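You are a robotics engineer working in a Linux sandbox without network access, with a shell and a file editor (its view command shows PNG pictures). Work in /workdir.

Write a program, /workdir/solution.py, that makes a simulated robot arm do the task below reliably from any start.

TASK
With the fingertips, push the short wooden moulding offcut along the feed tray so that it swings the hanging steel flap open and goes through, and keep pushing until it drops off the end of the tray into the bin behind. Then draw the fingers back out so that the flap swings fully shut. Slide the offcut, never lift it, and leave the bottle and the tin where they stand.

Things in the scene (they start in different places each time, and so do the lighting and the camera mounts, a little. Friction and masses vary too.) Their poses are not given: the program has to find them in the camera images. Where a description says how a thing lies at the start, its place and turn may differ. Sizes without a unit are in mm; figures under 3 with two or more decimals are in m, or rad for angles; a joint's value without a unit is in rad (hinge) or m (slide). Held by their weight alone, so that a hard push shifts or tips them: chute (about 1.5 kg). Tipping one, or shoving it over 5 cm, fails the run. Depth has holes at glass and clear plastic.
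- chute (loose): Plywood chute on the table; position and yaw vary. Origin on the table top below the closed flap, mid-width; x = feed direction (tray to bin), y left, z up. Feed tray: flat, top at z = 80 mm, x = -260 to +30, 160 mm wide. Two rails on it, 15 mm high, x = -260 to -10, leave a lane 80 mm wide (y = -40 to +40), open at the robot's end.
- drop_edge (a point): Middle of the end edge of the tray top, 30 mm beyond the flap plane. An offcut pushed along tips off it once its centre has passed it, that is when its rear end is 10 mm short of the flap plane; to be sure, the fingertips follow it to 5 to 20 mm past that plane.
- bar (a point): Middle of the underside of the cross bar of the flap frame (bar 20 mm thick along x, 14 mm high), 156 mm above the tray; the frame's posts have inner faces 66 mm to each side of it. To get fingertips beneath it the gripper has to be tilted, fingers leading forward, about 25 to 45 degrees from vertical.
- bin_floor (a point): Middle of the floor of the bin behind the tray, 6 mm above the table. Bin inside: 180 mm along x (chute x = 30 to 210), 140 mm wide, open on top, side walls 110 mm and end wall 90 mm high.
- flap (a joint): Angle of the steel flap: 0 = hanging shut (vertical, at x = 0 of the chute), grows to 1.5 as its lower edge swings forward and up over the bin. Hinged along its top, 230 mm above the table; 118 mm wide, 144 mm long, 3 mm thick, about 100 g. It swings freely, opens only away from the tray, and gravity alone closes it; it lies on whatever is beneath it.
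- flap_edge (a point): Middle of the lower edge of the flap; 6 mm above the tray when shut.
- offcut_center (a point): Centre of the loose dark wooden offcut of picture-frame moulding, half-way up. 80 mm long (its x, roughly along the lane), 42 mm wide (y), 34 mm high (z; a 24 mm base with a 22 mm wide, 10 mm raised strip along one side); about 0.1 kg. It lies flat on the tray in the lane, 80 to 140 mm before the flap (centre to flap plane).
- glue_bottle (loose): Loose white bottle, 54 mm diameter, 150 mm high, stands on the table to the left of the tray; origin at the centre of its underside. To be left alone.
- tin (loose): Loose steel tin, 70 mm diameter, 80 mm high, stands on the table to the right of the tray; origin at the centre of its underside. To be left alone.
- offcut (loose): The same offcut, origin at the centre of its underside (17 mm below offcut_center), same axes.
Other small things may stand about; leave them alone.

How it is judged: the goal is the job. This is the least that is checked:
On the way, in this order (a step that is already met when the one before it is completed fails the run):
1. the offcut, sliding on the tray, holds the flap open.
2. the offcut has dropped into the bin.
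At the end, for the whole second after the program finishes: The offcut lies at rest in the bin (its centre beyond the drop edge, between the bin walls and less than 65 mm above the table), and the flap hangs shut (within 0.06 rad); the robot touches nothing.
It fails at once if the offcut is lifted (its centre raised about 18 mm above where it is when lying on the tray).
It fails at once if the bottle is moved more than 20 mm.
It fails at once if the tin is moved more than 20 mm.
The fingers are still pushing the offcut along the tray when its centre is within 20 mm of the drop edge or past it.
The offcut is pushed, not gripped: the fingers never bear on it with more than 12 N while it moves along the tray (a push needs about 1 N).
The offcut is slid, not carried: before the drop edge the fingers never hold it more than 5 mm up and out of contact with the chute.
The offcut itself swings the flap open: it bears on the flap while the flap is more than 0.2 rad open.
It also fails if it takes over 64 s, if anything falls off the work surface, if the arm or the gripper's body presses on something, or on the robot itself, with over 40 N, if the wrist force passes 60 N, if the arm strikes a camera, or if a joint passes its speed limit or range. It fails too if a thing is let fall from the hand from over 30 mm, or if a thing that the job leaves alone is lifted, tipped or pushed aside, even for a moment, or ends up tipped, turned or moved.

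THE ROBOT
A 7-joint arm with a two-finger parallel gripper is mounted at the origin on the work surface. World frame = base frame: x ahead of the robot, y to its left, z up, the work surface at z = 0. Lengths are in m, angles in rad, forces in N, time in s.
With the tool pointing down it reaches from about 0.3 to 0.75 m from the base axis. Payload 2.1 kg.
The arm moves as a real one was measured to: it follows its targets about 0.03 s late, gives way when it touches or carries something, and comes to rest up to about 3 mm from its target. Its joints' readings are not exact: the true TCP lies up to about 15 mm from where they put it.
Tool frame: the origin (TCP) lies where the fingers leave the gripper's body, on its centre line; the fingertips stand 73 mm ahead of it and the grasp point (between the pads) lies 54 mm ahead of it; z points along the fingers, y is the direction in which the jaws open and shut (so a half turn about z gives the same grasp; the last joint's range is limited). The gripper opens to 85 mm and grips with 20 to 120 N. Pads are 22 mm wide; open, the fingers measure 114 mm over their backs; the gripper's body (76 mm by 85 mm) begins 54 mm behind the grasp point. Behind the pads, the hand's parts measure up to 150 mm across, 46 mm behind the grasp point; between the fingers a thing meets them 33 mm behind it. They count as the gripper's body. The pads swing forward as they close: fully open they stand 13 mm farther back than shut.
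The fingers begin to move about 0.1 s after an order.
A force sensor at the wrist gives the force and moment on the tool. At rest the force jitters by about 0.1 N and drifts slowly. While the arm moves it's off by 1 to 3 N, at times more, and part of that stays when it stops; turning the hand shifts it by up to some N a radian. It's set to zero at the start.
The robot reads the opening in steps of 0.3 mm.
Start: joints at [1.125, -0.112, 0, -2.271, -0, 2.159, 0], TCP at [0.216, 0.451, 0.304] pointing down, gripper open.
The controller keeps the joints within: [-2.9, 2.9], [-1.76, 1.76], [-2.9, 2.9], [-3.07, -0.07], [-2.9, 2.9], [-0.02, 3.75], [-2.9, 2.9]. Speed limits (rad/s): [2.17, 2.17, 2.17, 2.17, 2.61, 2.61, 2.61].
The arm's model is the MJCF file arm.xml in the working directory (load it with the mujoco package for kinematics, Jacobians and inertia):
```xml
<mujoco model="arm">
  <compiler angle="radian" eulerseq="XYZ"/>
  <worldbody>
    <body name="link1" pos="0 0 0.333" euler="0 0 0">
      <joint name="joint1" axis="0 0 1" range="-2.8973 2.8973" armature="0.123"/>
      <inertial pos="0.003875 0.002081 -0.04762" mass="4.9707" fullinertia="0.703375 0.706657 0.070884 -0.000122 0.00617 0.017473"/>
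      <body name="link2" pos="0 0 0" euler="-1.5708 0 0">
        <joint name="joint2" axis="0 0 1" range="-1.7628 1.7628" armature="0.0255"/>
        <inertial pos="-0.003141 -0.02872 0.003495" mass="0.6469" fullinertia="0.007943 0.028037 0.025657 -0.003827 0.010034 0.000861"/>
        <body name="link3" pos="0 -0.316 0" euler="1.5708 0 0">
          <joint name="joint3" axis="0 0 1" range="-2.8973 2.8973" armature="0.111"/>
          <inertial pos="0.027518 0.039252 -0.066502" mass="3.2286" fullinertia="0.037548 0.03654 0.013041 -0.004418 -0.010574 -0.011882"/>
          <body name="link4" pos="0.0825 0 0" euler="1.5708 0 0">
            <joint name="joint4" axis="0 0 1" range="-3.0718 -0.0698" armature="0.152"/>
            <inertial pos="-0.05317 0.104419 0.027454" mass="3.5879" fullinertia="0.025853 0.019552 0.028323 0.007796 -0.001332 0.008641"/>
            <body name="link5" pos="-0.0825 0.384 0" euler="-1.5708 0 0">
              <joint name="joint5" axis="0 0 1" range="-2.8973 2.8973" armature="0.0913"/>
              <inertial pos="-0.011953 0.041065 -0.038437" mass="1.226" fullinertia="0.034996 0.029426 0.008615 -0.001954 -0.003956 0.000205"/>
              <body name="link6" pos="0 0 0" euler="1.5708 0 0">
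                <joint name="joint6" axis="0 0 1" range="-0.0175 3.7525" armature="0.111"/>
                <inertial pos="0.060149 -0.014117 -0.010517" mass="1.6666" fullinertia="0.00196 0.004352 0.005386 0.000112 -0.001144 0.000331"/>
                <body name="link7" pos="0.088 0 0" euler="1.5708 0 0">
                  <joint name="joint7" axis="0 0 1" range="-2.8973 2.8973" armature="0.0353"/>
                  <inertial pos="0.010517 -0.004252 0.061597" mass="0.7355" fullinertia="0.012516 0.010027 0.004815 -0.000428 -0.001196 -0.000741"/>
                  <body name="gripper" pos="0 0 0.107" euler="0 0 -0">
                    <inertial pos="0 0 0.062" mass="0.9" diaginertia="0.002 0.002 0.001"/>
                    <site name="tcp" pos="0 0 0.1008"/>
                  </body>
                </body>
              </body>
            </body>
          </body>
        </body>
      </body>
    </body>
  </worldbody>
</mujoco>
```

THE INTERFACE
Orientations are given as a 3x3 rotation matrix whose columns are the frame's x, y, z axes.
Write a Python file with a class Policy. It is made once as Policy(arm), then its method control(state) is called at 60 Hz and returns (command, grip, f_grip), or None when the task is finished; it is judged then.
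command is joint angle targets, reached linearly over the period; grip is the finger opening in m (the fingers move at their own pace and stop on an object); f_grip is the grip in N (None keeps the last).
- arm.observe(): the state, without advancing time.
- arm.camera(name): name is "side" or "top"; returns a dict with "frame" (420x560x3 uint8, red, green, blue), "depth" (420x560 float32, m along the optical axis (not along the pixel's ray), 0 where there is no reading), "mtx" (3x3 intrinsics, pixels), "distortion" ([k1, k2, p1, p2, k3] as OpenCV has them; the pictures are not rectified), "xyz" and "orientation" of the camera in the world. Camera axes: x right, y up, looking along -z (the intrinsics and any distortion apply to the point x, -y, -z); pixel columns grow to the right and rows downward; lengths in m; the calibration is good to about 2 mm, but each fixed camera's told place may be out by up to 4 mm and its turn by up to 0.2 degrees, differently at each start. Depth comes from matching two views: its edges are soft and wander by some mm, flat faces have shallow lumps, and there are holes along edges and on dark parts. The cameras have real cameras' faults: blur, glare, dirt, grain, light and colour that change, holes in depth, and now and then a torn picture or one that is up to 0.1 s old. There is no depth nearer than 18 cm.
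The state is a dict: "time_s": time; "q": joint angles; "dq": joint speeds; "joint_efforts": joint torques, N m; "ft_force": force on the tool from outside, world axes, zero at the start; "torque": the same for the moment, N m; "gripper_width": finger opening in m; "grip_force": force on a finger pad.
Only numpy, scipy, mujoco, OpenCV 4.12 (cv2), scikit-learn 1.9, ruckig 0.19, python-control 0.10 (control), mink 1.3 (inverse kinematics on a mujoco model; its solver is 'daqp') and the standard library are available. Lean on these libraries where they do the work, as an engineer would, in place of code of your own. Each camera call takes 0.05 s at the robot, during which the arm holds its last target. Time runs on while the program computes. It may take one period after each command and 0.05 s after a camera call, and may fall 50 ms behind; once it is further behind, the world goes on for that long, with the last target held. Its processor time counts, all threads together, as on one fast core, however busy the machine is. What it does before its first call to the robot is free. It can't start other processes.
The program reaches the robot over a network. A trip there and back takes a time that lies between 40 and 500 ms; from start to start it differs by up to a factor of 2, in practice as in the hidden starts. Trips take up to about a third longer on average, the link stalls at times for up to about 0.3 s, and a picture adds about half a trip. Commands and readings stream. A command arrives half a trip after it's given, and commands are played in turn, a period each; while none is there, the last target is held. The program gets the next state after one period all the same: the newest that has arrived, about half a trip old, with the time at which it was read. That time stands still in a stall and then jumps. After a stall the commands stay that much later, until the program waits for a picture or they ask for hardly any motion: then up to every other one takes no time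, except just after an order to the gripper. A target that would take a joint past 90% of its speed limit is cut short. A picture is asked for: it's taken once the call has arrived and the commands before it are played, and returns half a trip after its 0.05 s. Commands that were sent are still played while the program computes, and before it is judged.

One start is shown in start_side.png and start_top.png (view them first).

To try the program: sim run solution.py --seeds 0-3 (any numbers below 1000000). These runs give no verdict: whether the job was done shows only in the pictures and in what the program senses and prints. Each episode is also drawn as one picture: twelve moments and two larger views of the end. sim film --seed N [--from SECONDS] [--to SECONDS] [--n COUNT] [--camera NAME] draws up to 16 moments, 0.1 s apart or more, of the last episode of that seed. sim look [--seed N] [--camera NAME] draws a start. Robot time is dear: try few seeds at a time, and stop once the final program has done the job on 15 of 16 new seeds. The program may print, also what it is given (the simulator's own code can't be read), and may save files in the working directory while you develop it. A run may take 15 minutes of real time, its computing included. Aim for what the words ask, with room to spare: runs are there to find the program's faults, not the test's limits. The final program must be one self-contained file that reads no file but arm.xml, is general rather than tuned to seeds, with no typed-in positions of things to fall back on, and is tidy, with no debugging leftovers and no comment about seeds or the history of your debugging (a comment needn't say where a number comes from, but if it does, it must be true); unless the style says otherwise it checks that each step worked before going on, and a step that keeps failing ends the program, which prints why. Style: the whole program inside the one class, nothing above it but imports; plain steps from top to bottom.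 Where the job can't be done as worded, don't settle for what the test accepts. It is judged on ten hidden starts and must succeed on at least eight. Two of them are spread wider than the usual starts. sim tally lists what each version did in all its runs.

View /workdir/start_side.png

View /workdir/start_top.png

```bash
cd /workdir; ls -la; cat arm.xml | head -5; sim --help; sim run --help; sim look --help; sim film --help; nproc; python -V
```

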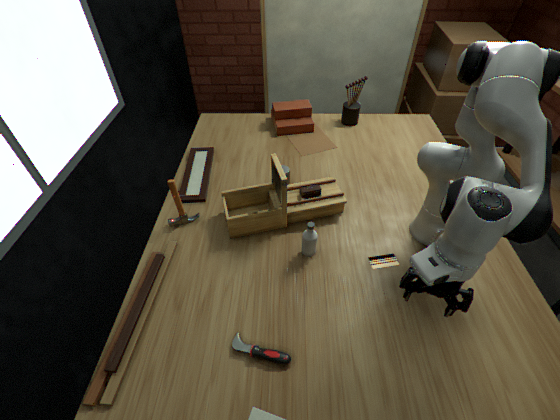

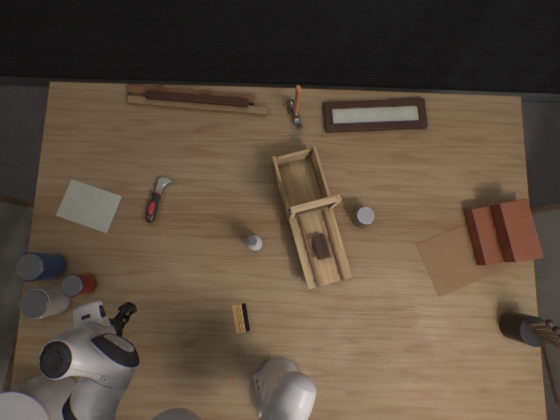

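```text
total 632
drwxr-xr-x  3 agent agent   4096 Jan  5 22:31 .
drwxr-xr-x 23 root  root    4096 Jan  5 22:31 ..
-rw-r--r--  1 agent agent   2533 Jan  1  1970 arm.xml
drwxr-xr-x  2 agent agent   4096 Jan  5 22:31 pics
-rw-r--r--  1 agent agent 358704 Jan  1  1970 start_side.png
-rw-r--r--  1 agent agent 269946 Jan  1  1970 start_top.png
<mujoco model="arm">
  <compiler angle="radian" eulerseq="XYZ"/>
  <worldbody>
    <body name="link1" pos="0 0 0.333" euler="0 0 0">
      <joint name="joint1" axis="0 0 1" range="-2.8973 2.8973" armature="0.123"/>
usage: sim [-h] {run,look,film,tally} ...

positional arguments:
  {run,look,film,tally}

options:
  -h, --help            show this help message and exit
usage: sim run [-h] [--seeds SEEDS] [--film] program

positional arguments:
  program

options:
  -h, --help     show this help message and exit
  --seeds SEEDS
  --film
usage: sim look [-h] [--seed SEED] [--camera CAMERA]

options:
  -h, --help       show this help message and exit
  --seed SEED
  --camera CAMERA
usage: sim film [-h] [--seed SEED] [--from START] [--to STOP] [--n N]
                [--camera CAMERA]

options:
  -h, --help       show this help message and exit
  --seed SEED
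  --from START
  --to STOP
  --n N
  --camera CAMERA
4
Python 3.13.15
```

```bash
cd /workdir; mkdir -p data; cat > cap.py <<'E'
import numpy as np, pickle, time
class Policy:
    def __init__(s, arm):
        s.arm=arm
    def control(s, st):
        out={'st':st,'top':[],'side':[]}
        for i in range(3):
            for c in ('top','side'):
                out[c].append(s.arm.camera(c))
                print(c, s.arm.observe()['time_s'])
        k='%d'%int(time.time()*1000)
        print(k, st, {a:b for a,b in out['top'][0].items() if a not in('frame','depth')},{a:b for a,b in out['side'][0].items() if a not in('frame','depth')})
        pickle.dump(out,open('data/c%s.pkl'%k,'wb'))
        return None
E
time sim run cap.py --seeds 0-5; ls data pics
```

```text
seed 0: ran (3.36 s)
  peaks (forces smoothed over 0.04 s; joint_speed as a share of its limit): {'wrist_N': 0.05, 'joint_speed': 0.0}
  printed:
    top 0.2333
    side 0.5917
    top 0.9167
    side 1.275
    top 1.5917
    side 1.9333
    1799188387737 {'time_s': 0.0, 'q': array([ 1.12499761e+00, -1.12585592e-01,  4.72658574e-06, -2.27309088e+00,
           -4.32037935e-05,  2.15864236e+00,  4.52070922e-06]), 'dq': array([-1.22705095e-03, -7.92052637e-04, -7.68907086e-04, -2.60742598e-04,
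            6.71705109e-04,  1.73146825e-03,  9.67416613e-05]), 'joint_efforts': array([ -0.03658376, -26.48942522,  -0.08448238,  23.47642161,
             0.5840009 ,   2.83889969,  -0.03470735]), 'ft_force': array([0., 0., 0.]), 'torque': array([-0.00332979, -0.00215383, -0.00500854]), 'grip_force': 0.0, 'gripper_width': 0.085466} {'mtx': array([[344.3475 ,   0.     , 276.805  ],
           [  0.     , 343.9275 , 211.69625],
           [  0.     ,   0.     ,   1.     ]]), 'distortion': array([-0.05248,  0.06424,  0.00052,  0.00041, -0.0226 ]), 'xyz': array([0.39029185, 0.02342657, 1.29472718]), 'orientation': array([[ 1.23876782e-02,  9.87697098e-01, -1.55887742e-01],
           [-9.99923147e-01,  1.23134216e-02, -1.44203411e-03],
           [ 4.95218579e-04,  1.55893625e-01,  9.87773725e-01]])} {'mtx': array([[320.88875,   0.     , 280.62   ],
           [  0.     , 320.94125, 202.71   ],
           [  0.     ,   0.     ,   1.     ]]), 'distortion': array([-3.283e-02,  3.659e-02, -2.300e-04,  3.000e-05, -1.260e-02]), 'xyz': array([0.52791903, 0.84747119, 0.96830308]), 'orientation': array([[-0.9986026 ,  0.0342759 , -0.04022452],
           [-0.0527062 , -0.70155299,  0.7106655 ],
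           [-0.00386093,  0.7117925 ,  0.70237919]])}
seed 1: ran (2.9 s)
  peaks (forces smoothed over 0.04 s; joint_speed as a share of its limit): {'wrist_N': 0.05, 'joint_speed': 0.0}
  printed:
    top 0.1917
    side 0.4583
    top 0.7333
    side 0.9917
    top 1.2583
    side 1.5167
    1799188387676 {'time_s': 0.0, 'q': array([ 1.12500057e+00, -1.12582884e-01,  6.06564706e-07, -2.27309382e+00,
           -4.23692427e-05,  2.15865018e+00, -1.31866231e-06]), 'dq': array([-0.00104958, -0.00034134,  0.00154654,  0.00078917,  0.00082405,
            0.00081026,  0.00044444]), 'joint_efforts': array([ -0.03140122, -26.45086219,  -0.06594372,  23.52232659,
             0.61835236,   2.85371059,  -0.03531114]), 'ft_force': array([0., 0., 0.]), 'torque': array([ 0.00494248, -0.01130816,  0.00334563]), 'grip_force': 0.0, 'gripper_width': 0.085466} {'mtx': array([[344.3475 ,   0.     , 276.805  ],
           [  0.     , 343.9275 , 211.69625],
           [  0.     ,   0.     ,   1.     ]]), 'distortion': array([-0.05248,  0.06424,  0.00052,  0.00041, -0.0226 ]), 'xyz': array([0.39212496, 0.04334757, 1.27820288]), 'orientation': array([[ 0.01409237,  0.9869245 , -0.16056597],
           [-0.99951425,  0.01836823,  0.02517675],
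           [ 0.02779687,  0.16013317,  0.98670396]])} {'mtx': array([[320.88875,   0.     , 280.62   ],
           [  0.     , 320.94125, 202.71   ],
           [  0.     ,   0.     ,   1.     ]]), 'distortion': array([-3.283e-02,  3.659e-02, -2.300e-04,  3.000e-05, -1.260e-02]), 'xyz': array([0.54434142, 0.84511392, 0.96388524]), 'orientation': array([[-0.99989249,  0.00854975, -0.0119128 ],
           [-0.01449625, -0.69865595,  0.71531093],
           [-0.00220721,  0.71540672,  0.69870477]])}
seed 2: ran (2.93 s)
  peaks (forces smoothed over 0.04 s; joint_speed as a share of its limit): {'wrist_N': 0.05, 'joint_speed': 0.0}
  printed:
    top 0.2583
    side 0.5167
    top 0.75
    side 1.0083
    top 1.3167
    side 1.5667
    1799188387561 {'time_s': 0.0, 'q': array([ 1.12500454e+00, -1.12582783e-01,  2.50664501e-06, -2.27309116e+00,
           -4.55834402e-05,  2.15865255e+00,  6.50195724e-07]), 'dq': array([ 7.43117408e-04,  1.42882273e-04,  9.63502899e-04, -1.14551518e-03,
            6.74228815e-04,  1.91007591e-04,  6.92878374e-05]), 'joint_efforts': array([ -0.03727945, -26.48625868,  -0.12357923,  23.47600098,
             0.59456566,   2.8415169 ,  -0.07641937]), 'ft_force': array([0., 0., 0.]), 'torque': array([ 0.00124475,  0.00649392, -0.00353683]), 'grip_force': 0.0, 'gripper_width': 0.085466} {'mtx': array([[344.3475 ,   0.     , 276.805  ],
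           [  0.     , 343.9275 , 211.69625],
           [  0.     ,   0.     ,   1.     ]]), 'distortion': array([-0.05248,  0.06424,  0.00052,  0.00041, -0.0226 ]), 'xyz': array([0.38819061, 0.01564536, 1.2772145 ]), 'orientation': array([[ 0.00263936,  0.9881005 , -0.15378701],
           [-0.99953985, -0.00204041, -0.0302644 ],
           [-0.03021806,  0.15379612,  0.98764043]])} {'mtx': array([[320.88875,   0.     , 280.62   ],
           [  0.     , 320.94125, 202.71   ],
           [  0.     ,   0.     ,   1.     ]]), 'distortion': array([-3.283e-02,  3.659e-02, -2.300e-04,  3.000e-05, -1.260e-02]), 'xyz': array([0.52878728, 0.85479188, 0.97165389]), 'orientation': array([[-0.99794874,  0.05292196, -0.03602192],
           [-0.06274584, -0.6969622 ,  0.71435751],
           [ 0.01269928,  0.7151524 ,  0.69885318]])}
seed 3: ran (2.79 s)
  peaks (forces smoothed over 0.04 s; joint_speed as a share of its limit): {'wrist_N': 0.05, 'joint_speed': 0.0}
  printed:
    top 0.175
    side 0.4167
    top 0.6917
    side 0.925
    top 1.15
    side 1.425
    1799188387561 {'time_s': 0.0, 'q': array([ 1.12500168e+00, -1.12583315e-01, -4.44083050e-07, -2.27309149e+00,
           -3.83930807e-05,  2.15864862e+00,  1.58176767e-06]), 'dq': array([ 1.09620604e-04,  3.82406099e-04, -3.30351879e-06, -8.62944492e-04,
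            8.62502768e-05, -8.49391992e-04, -8.89785214e-05]), 'joint_efforts': array([ 1.87208260e-03, -2.64697909e+01, -1.03445891e-01,  2.34407832e+01,
            5.93563088e-01,  2.86389986e+00, -2.72628682e-02]), 'ft_force': array([0., 0., 0.]), 'torque': array([-0.00328943, -0.00457291, -0.00699277]), 'grip_force': 0.0, 'gripper_width': 0.085466} {'mtx': array([[344.3475 ,   0.     , 276.805  ],
           [  0.     , 343.9275 , 211.69625],
           [  0.     ,   0.     ,   1.     ]]), 'distortion': array([-0.05248,  0.06424,  0.00052,  0.00041, -0.0226 ]), 'xyz': array([0.41732848, 0.01200568, 1.31054637]), 'orientation': array([[ 0.0147794 ,  0.99322731, -0.11524356],
           [-0.99987514,  0.014036  , -0.00725956],
           [-0.00559284,  0.11533646,  0.99331074]])} {'mtx': array([[320.88875,   0.     , 280.62   ],
           [  0.     , 320.94125, 202.71   ],
           [  0.     ,   0.     ,   1.     ]]), 'distortion': array([-3.283e-02,  3.659e-02, -2.300e-04,  3.000e-05, -1.260e-02]), 'xyz': array([0.54538078, 0.85606148, 0.96015585]), 'orientation': array([[-0.99947852,  0.02816452, -0.01579407],
           [-0.03112844, -0.71033233,  0.70317779],
           [ 0.00858563,  0.70330274,  0.71083862]])}
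seed 4: ran (3.54 s)
  peaks (forces smoothed over 0.04 s; joint_speed as a share of its limit): {'wrist_N': 0.05, 'joint_speed': 0.0}
  printed:
    top 0.2833
    side 0.7083
    top 1.0333
    side 1.425
    top 1.7833
    side 2.1417
    1799188393237 {'time_s': 0.0, 'q': array([ 1.12500126e+00, -1.12582760e-01,  1.67240368e-06, -2.27308912e+00,
           -4.17529789e-05,  2.15864842e+00, -4.82921046e-06]), 'dq': array([-3.64316933e-04, -8.28364059e-04, -3.20966634e-04,  2.54829527e-05,
            5.51713410e-04, -3.54065378e-04, -9.21251971e-05]), 'joint_efforts': array([-2.34404353e-02, -2.65174679e+01, -1.17538076e-01,  2.34830730e+01,
            5.76020285e-01,  2.89228436e+00, -8.57612557e-02]), 'ft_force': array([0., 0., 0.]), 'torque': array([ 0.01298849, -0.00932887,  0.01394815]), 'grip_force': 0.0, 'gripper_width': 0.085466} {'mtx': array([[344.3475 ,   0.     , 276.805  ],
           [  0.     , 343.9275 , 211.69625],
           [  0.     ,   0.     ,   1.     ]]), 'distortion': array([-0.05248,  0.06424,  0.00052,  0.00041, -0.0226 ]), 'xyz': array([0.40840442, 0.01446246, 1.30286219]), 'orientation': array([[-2.57614030e-02,  9.87498497e-01, -1.55509062e-01],
           [-9.99659924e-01, -2.60775094e-02,  7.33607692e-06],
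           [-4.04804464e-03,  1.55456366e-01,  9.87834466e-01]])} {'mtx': array([[320.88875,   0.     , 280.62   ],
           [  0.     , 320.94125, 202.71   ],
           [  0.     ,   0.     ,   1.     ]]), 'distortion': array([-3.283e-02,  3.659e-02, -2.300e-04,  3.000e-05, -1.260e-02]), 'xyz': array([0.52097102, 0.85728457, 0.96193435]), 'orientation': array([[-0.99753845,  0.04105279, -0.05684816],
           [-0.06930302, -0.7007081 ,  0.71007412],
           [-0.01068344,  0.71226598,  0.70182835]])}
seed 5: ran (3.72 s)
  peaks (forces smoothed over 0.04 s; joint_speed as a share of its limit): {'wrist_N': 0.05, 'joint_speed': 0.0}
  printed:
    top 0.4167
    side 0.8167
    top 1.1833
    side 1.5583
    top 1.875
    side 2.2667
    1799188393631 {'time_s': 0.0, 'q': array([ 1.12500190e+00, -1.12585892e-01,  9.04224248e-07, -2.27309600e+00,
           -4.11917643e-05,  2.15864471e+00, -5.72399925e-06]), 'dq': array([-0.00060869, -0.00136522,  0.00060525, -0.00027966,  0.0006212 ,
           -0.00164162, -0.00079577]), 'joint_efforts': array([-7.35588973e-03, -2.65268342e+01, -8.21944430e-02,  2.34230328e+01,
            5.69061494e-01,  2.83193984e+00, -1.89703535e-02]), 'ft_force': array([0., 0., 0.]), 'torque': array([-0.00109768,  0.00293813,  0.00470986]), 'grip_force': 0.0, 'gripper_width': 0.085466} {'mtx': array([[344.3475 ,   0.     , 276.805  ],
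           [  0.     , 343.9275 , 211.69625],
           [  0.     ,   0.     ,   1.     ]]), 'distortion': array([-0.05248,  0.06424,  0.00052,  0.00041, -0.0226 ]), 'xyz': array([0.39492589, 0.02305297, 1.30995904]), 'orientation': array([[-0.00554014,  0.9892543 , -0.14610012],
           [-0.99996824, -0.00464362,  0.00647667],
           [ 0.00572864,  0.14613136,  0.98924861]])} {'mtx': array([[320.88875,   0.     , 280.62   ],
           [  0.     , 320.94125, 202.71   ],
           [  0.     ,   0.     ,   1.     ]]), 'distortion': array([-3.283e-02,  3.659e-02, -2.300e-04,  3.000e-05, -1.260e-02]), 'xyz': array([0.53538785, 0.84486481, 0.98106249]), 'orientation': array([[-9.99824103e-01,  2.62185193e-04, -1.87535034e-02],
           [-1.33908188e-02, -7.10083038e-01,  7.03990600e-01],
           [-1.31319687e-02,  7.04117895e-01,  7.09961647e-01]])}
6 run
data:
c1799188387561.pkl
c1799188387676.pkl
c1799188387737.pkl
c1799188393237.pkl
c1799188393631.pkl

pics:

real	0m12.540s
user	0m0.024s
sys	0m0.004s
```

```bash
cd /workdir; cat > viz.py <<'E'
import numpy as np, pickle, glob, cv2
def cloud(c, d=None):
    d=c['depth'] if d is None else d
    v,u=np.mgrid[:420,:560]
    n=cv2.undistortPoints(np.stack([u,v],-1).reshape(-1,1,2).astype(np.float64),c['mtx'],c['distortion']).reshape(420,560,2)
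    p=np.stack([n[...,0]*d,-n[...,1]*d,-d],-1)
    return p@c['orientation'].T+c['xyz']
def proj(c,P):
    p=(np.asarray(P).reshape(-1,3)-c['xyz'])@c['orientation']*[1,-1,-1]
    return cv2.projectPoints(p,np.zeros(3),np.zeros(3),c['mtx'],c['distortion'])[0].reshape(-1,2)
if __name__=='__main__':
  for cam in ('top','side'):
    rows=[]
    for f in sorted(glob.glob('data/c*.pkl')):
        try: o=pickle.load(open(f,'rb'))
        except Exception as e: print(f,e); continue
        c=o[cam][0]; P=cloud(c)
        u,v=proj(c,[0.55,0,0.08])[0].astype(int)
        sl=np.s_[v-90:v+90,u-90:u+90]
        h=cv2.applyColorMap(np.clip(P[...,2]/0.16*255+20,0,255).astype(np.uint8),cv2.COLORMAP_TURBO); h[c['depth']==0]=0
        rows.append(np.vstack([cv2.resize(c['frame'][sl][...,::-1],None,fx=3,fy=3,interpolation=cv2.INTER_CUBIC),cv2.resize(h[sl],None,fx=3,fy=3,interpolation=0)]))
    cv2.imwrite(f'v_{cam}.png',np.hstack(rows[:4]))
E
python viz.py
```

View /workdir/v_top.png

View /workdir/v_side.png

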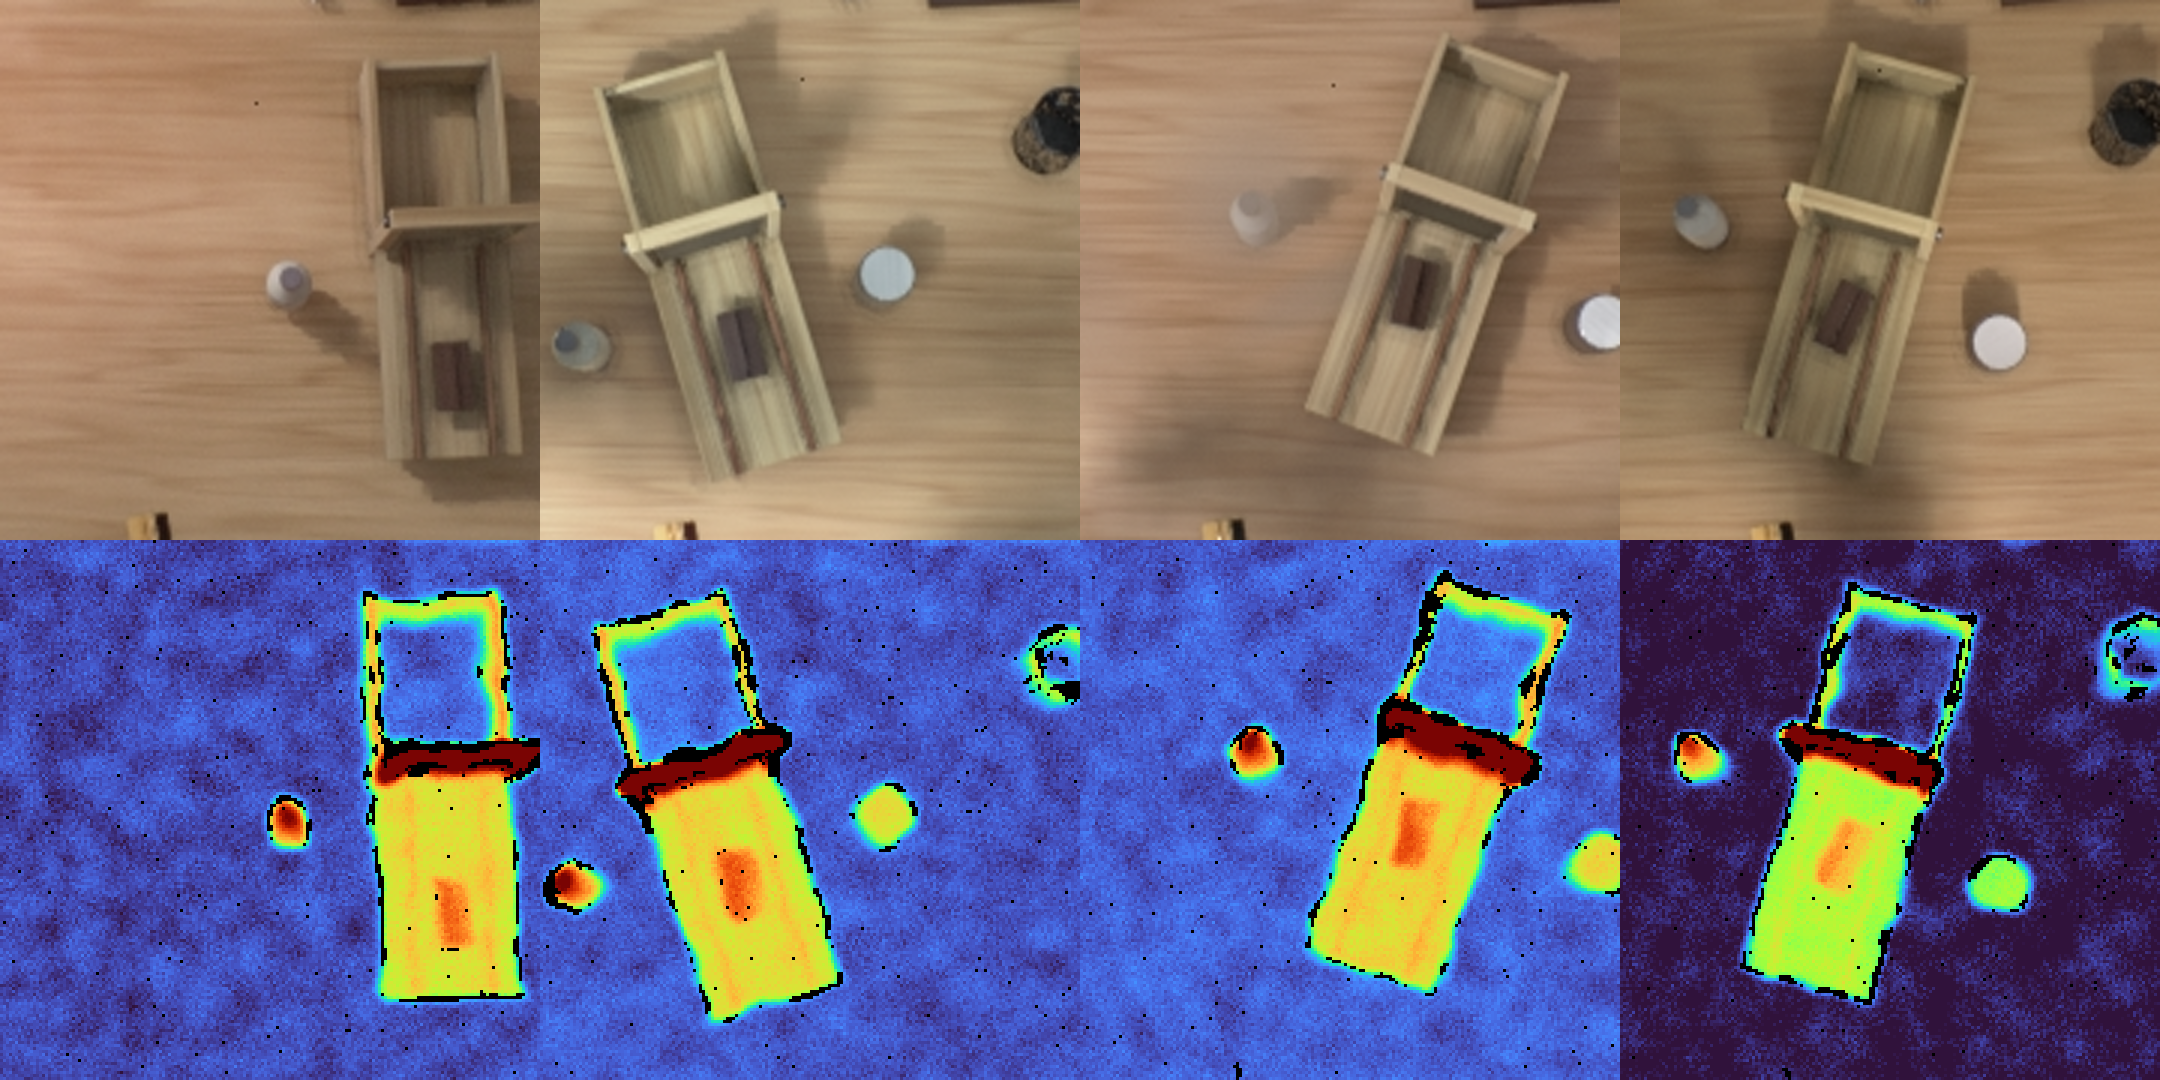

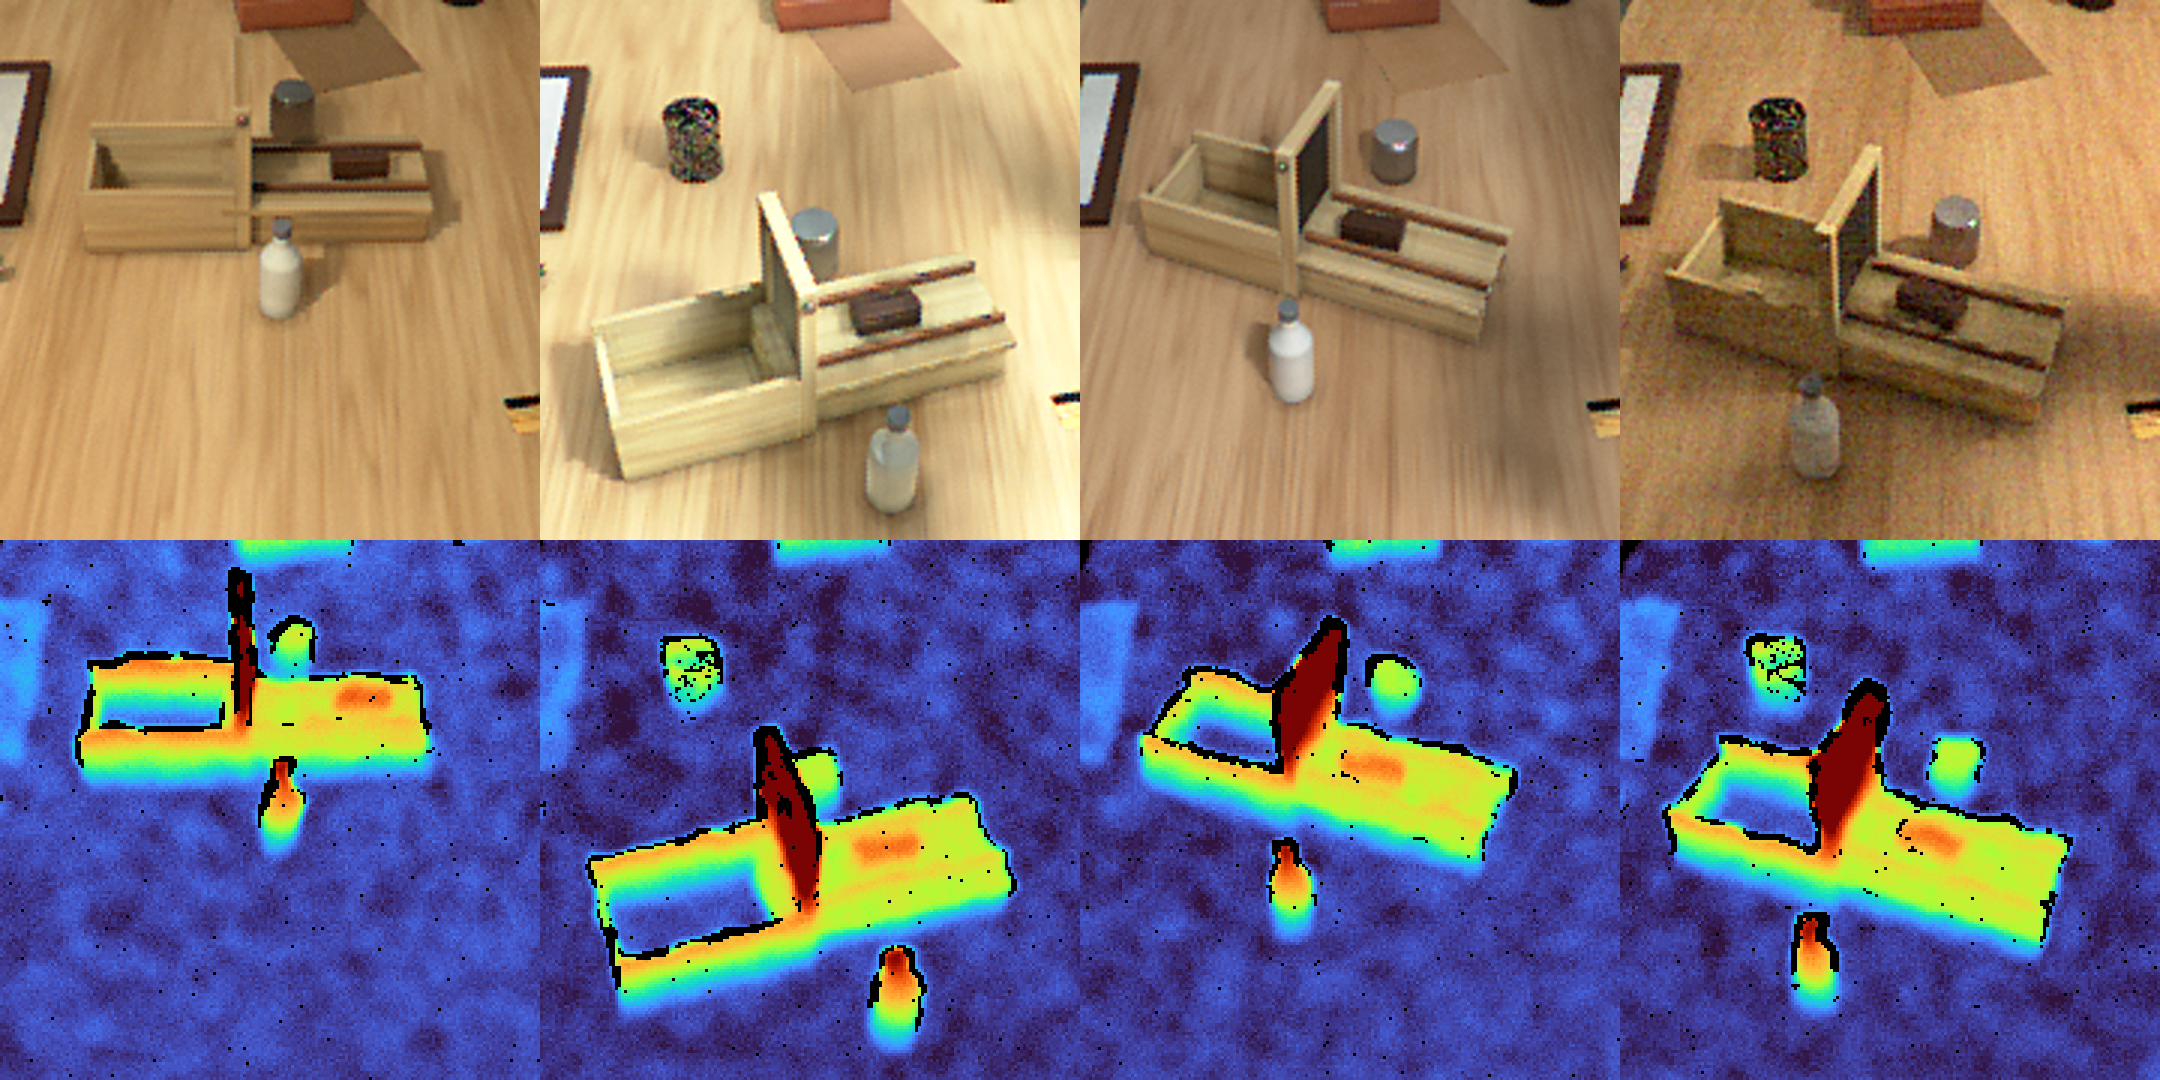

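```bash
cd /workdir; cat > per.py <<'E'
import numpy as np, pickle, glob, cv2, time
from scipy.optimize import least_squares
from viz import cloud, proj
BOX=np.array([[-260,30,-80,80,0,80],[-260,-10,40,50,80,95],[-260,-10,-50,-40,80,95],
 [-10,10,66,86,0,250],[-10,10,-86,-66,0,250],[-10,10,-86,86,236,250],[-1.5,1.5,-59,59,86,230],
 [30,220,70,80,0,110],[30,220,-80,-70,0,110],[210,220,-70,70,0,90]])/1000
def level(cs):
    c=dict(cs[0]); D=np.stack([x['depth'] for x in cs]); 
    d=np.ma.median(np.ma.masked_equal(D,0),0).filled(0)
    c['frame']=np.median([x['frame'] for x in cs],0).astype(np.uint8)
    ray=cloud(c,np.ones_like(d))-c['xyz']
    P=c['xyz']+ray*d[...,None]
    m=(d>0)&(abs(P[...,2])<.04)&(P[...,0]>.2)&(P[...,0]<.9)&(abs(P[...,1])<.45)
    v,u=np.mgrid[:420,:560]; A=np.stack([u/560,v/420,np.ones_like(d)],-1)
    e=(-ray[...,2]/c['xyz'][2])[m]-1/d[m]; a=A[m]; k=abs(e-np.median(e))<.008
    for i in range(3):
        w=np.linalg.lstsq(a[k],e[k],rcond=None)[0]; k=abs(e-a@w)<.005
    d2=d/(1+d*(A@w)); c['P']=c['xyz']+ray*d2[...,None]; c['ok']=d>0; c['ray']=ray
    return c
def Rz(a): return np.array([[np.cos(a),-np.sin(a),0],[np.sin(a),np.cos(a),0],[0,0,1]])
def loc(P,p): return (P-[p[0],p[1],0])@Rz(p[2])
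def wor(P,p): return np.asarray(P)@Rz(p[2]).T+[p[0],p[1],0]
def sdf(L):
    q=np.maximum(BOX[:,0::2]-L[:,None],L[:,None]-BOX[:,1::2])
    return (np.linalg.norm(np.maximum(q,0),axis=2)+np.minimum(q.max(2),0)).min(1)
def pts(c):
    P=c['P'][c['ok']]; return P[(P[:,2]>.03)&(P[:,2]<.27)&(P[:,0]>.18)&(P[:,0]<1.05)&(abs(P[:,1])<.4)]
def fit(P,p):
    for i in range(2):
        Q=P[abs(sdf(loc(P,p)))<.025]
        p=least_squares(lambda p:sdf(loc(Q,p)),p,loss='soft_l1',f_scale=.003).x
    return p
def coarse(P):
    B=P[(P[:,2]>.2)&(P[:,0]>.4)]; c=np.median(B,0)
    best=max(np.arange(-1.2,1.2,.05),key=lambda a:(abs(sdf(loc(P[::10],[c[0],c[1],a])))<.01).sum())
    return [c[0],c[1],best]
def ortho(c,p,z,res=.0005):
    X,Y=np.meshgrid(np.arange(-.3,.26,res),np.arange(.11,-.11,-res))
    uv=proj(c,wor(np.stack([X,Y,X*0+z],-1).reshape(-1,3),p)).reshape(*X.shape,2).astype(np.float32)
    im=cv2.remap(c['frame'],uv,None,cv2.INTER_CUBIC)[...,::-1].copy()
    for b in BOX:
        if abs(b[5]-z)<.016: cv2.rectangle(im,(int((b[0]+.3)/res),int((.11-b[2])/res)),(int((b[1]+.3)/res),int((.11-b[3])/res)),(0,255,0),1)
    return im
def draw(c,p,s=5,half=(85,85)):
    u,v=proj(c,wor([[-.02,0,.1]],p))[0].astype(int); u0=u-half[0]; v0=v-half[1]
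    im=cv2.resize(c['frame'][v0:v+half[1],u0:u+half[0],::-1],None,fx=s,fy=s,interpolation=cv2.INTER_CUBIC)
    for b in BOX:
        q=proj(c,wor([[b[0],b[2],b[5]],[b[1],b[2],b[5]],[b[1],b[3],b[5]],[b[0],b[3],b[5]]],p))
        cv2.polylines(im,[((q-[u0,v0]+.5)*s-.5).round().astype(np.int32)],True,(0,255,0),1)
    return im
if __name__=='__main__':
  ims=[]
  for f in sorted(glob.glob('data/c*.pkl')):
    o=pickle.load(open(f,'rb')); t=time.time()
    T,S=level(o['top']),level(o['side'])
    p=fit(pts(T),coarse(pts(T))); p2=fit(pts(S),p)
    print(p.round(4),(p2-p).round(4),time.time()-t)
    for c,pp in((T,p),(S,p2)):
        L=loc(pts(c),pp); m=(L[:,0]>-.24)&(L[:,0]<-.19)&(abs(L[:,1])<.025); print('  tray z',np.median(L[m,2]))
    ims.append(np.vstack([draw(T,p,4),draw(S,p2,4)]))
  cv2.imwrite('v.png',np.hstack(ims[:3]))
E
python per.py
```

View /workdir/v.png

```text
[ 0.5962 -0.2037  0.0556] [-0.0011  0.0004  0.0309] 0.9746019840240479
  tray z 0.08202532203930135
  tray z 0.08217670401054555
[0.5797 0.1194 0.3116] [ 0.0008 -0.0094  0.0206] 1.1474695205688477
  tray z 0.07995081454447461
  tray z 0.07995829892968742
[ 0.6097 -0.1079 -0.3328] [0.0003 0.0001 0.0328] 0.8873226642608643
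  tray z 0.07942243975073371
  tray z 0.0810423156036198
[ 0.5988  0.0332 -0.301 ] [-0.0028 -0.0063  0.0324] 1.0972421169281006
  tray z 0.0806371068330789
  tray z 0.08083659766348916
[ 0.6152  0.2112 -0.1651] [ 0.0002 -0.0067  0.0324] 0.985234260559082
  tray z 0.07800347564710697
  tray z 0.07986286299875778
```

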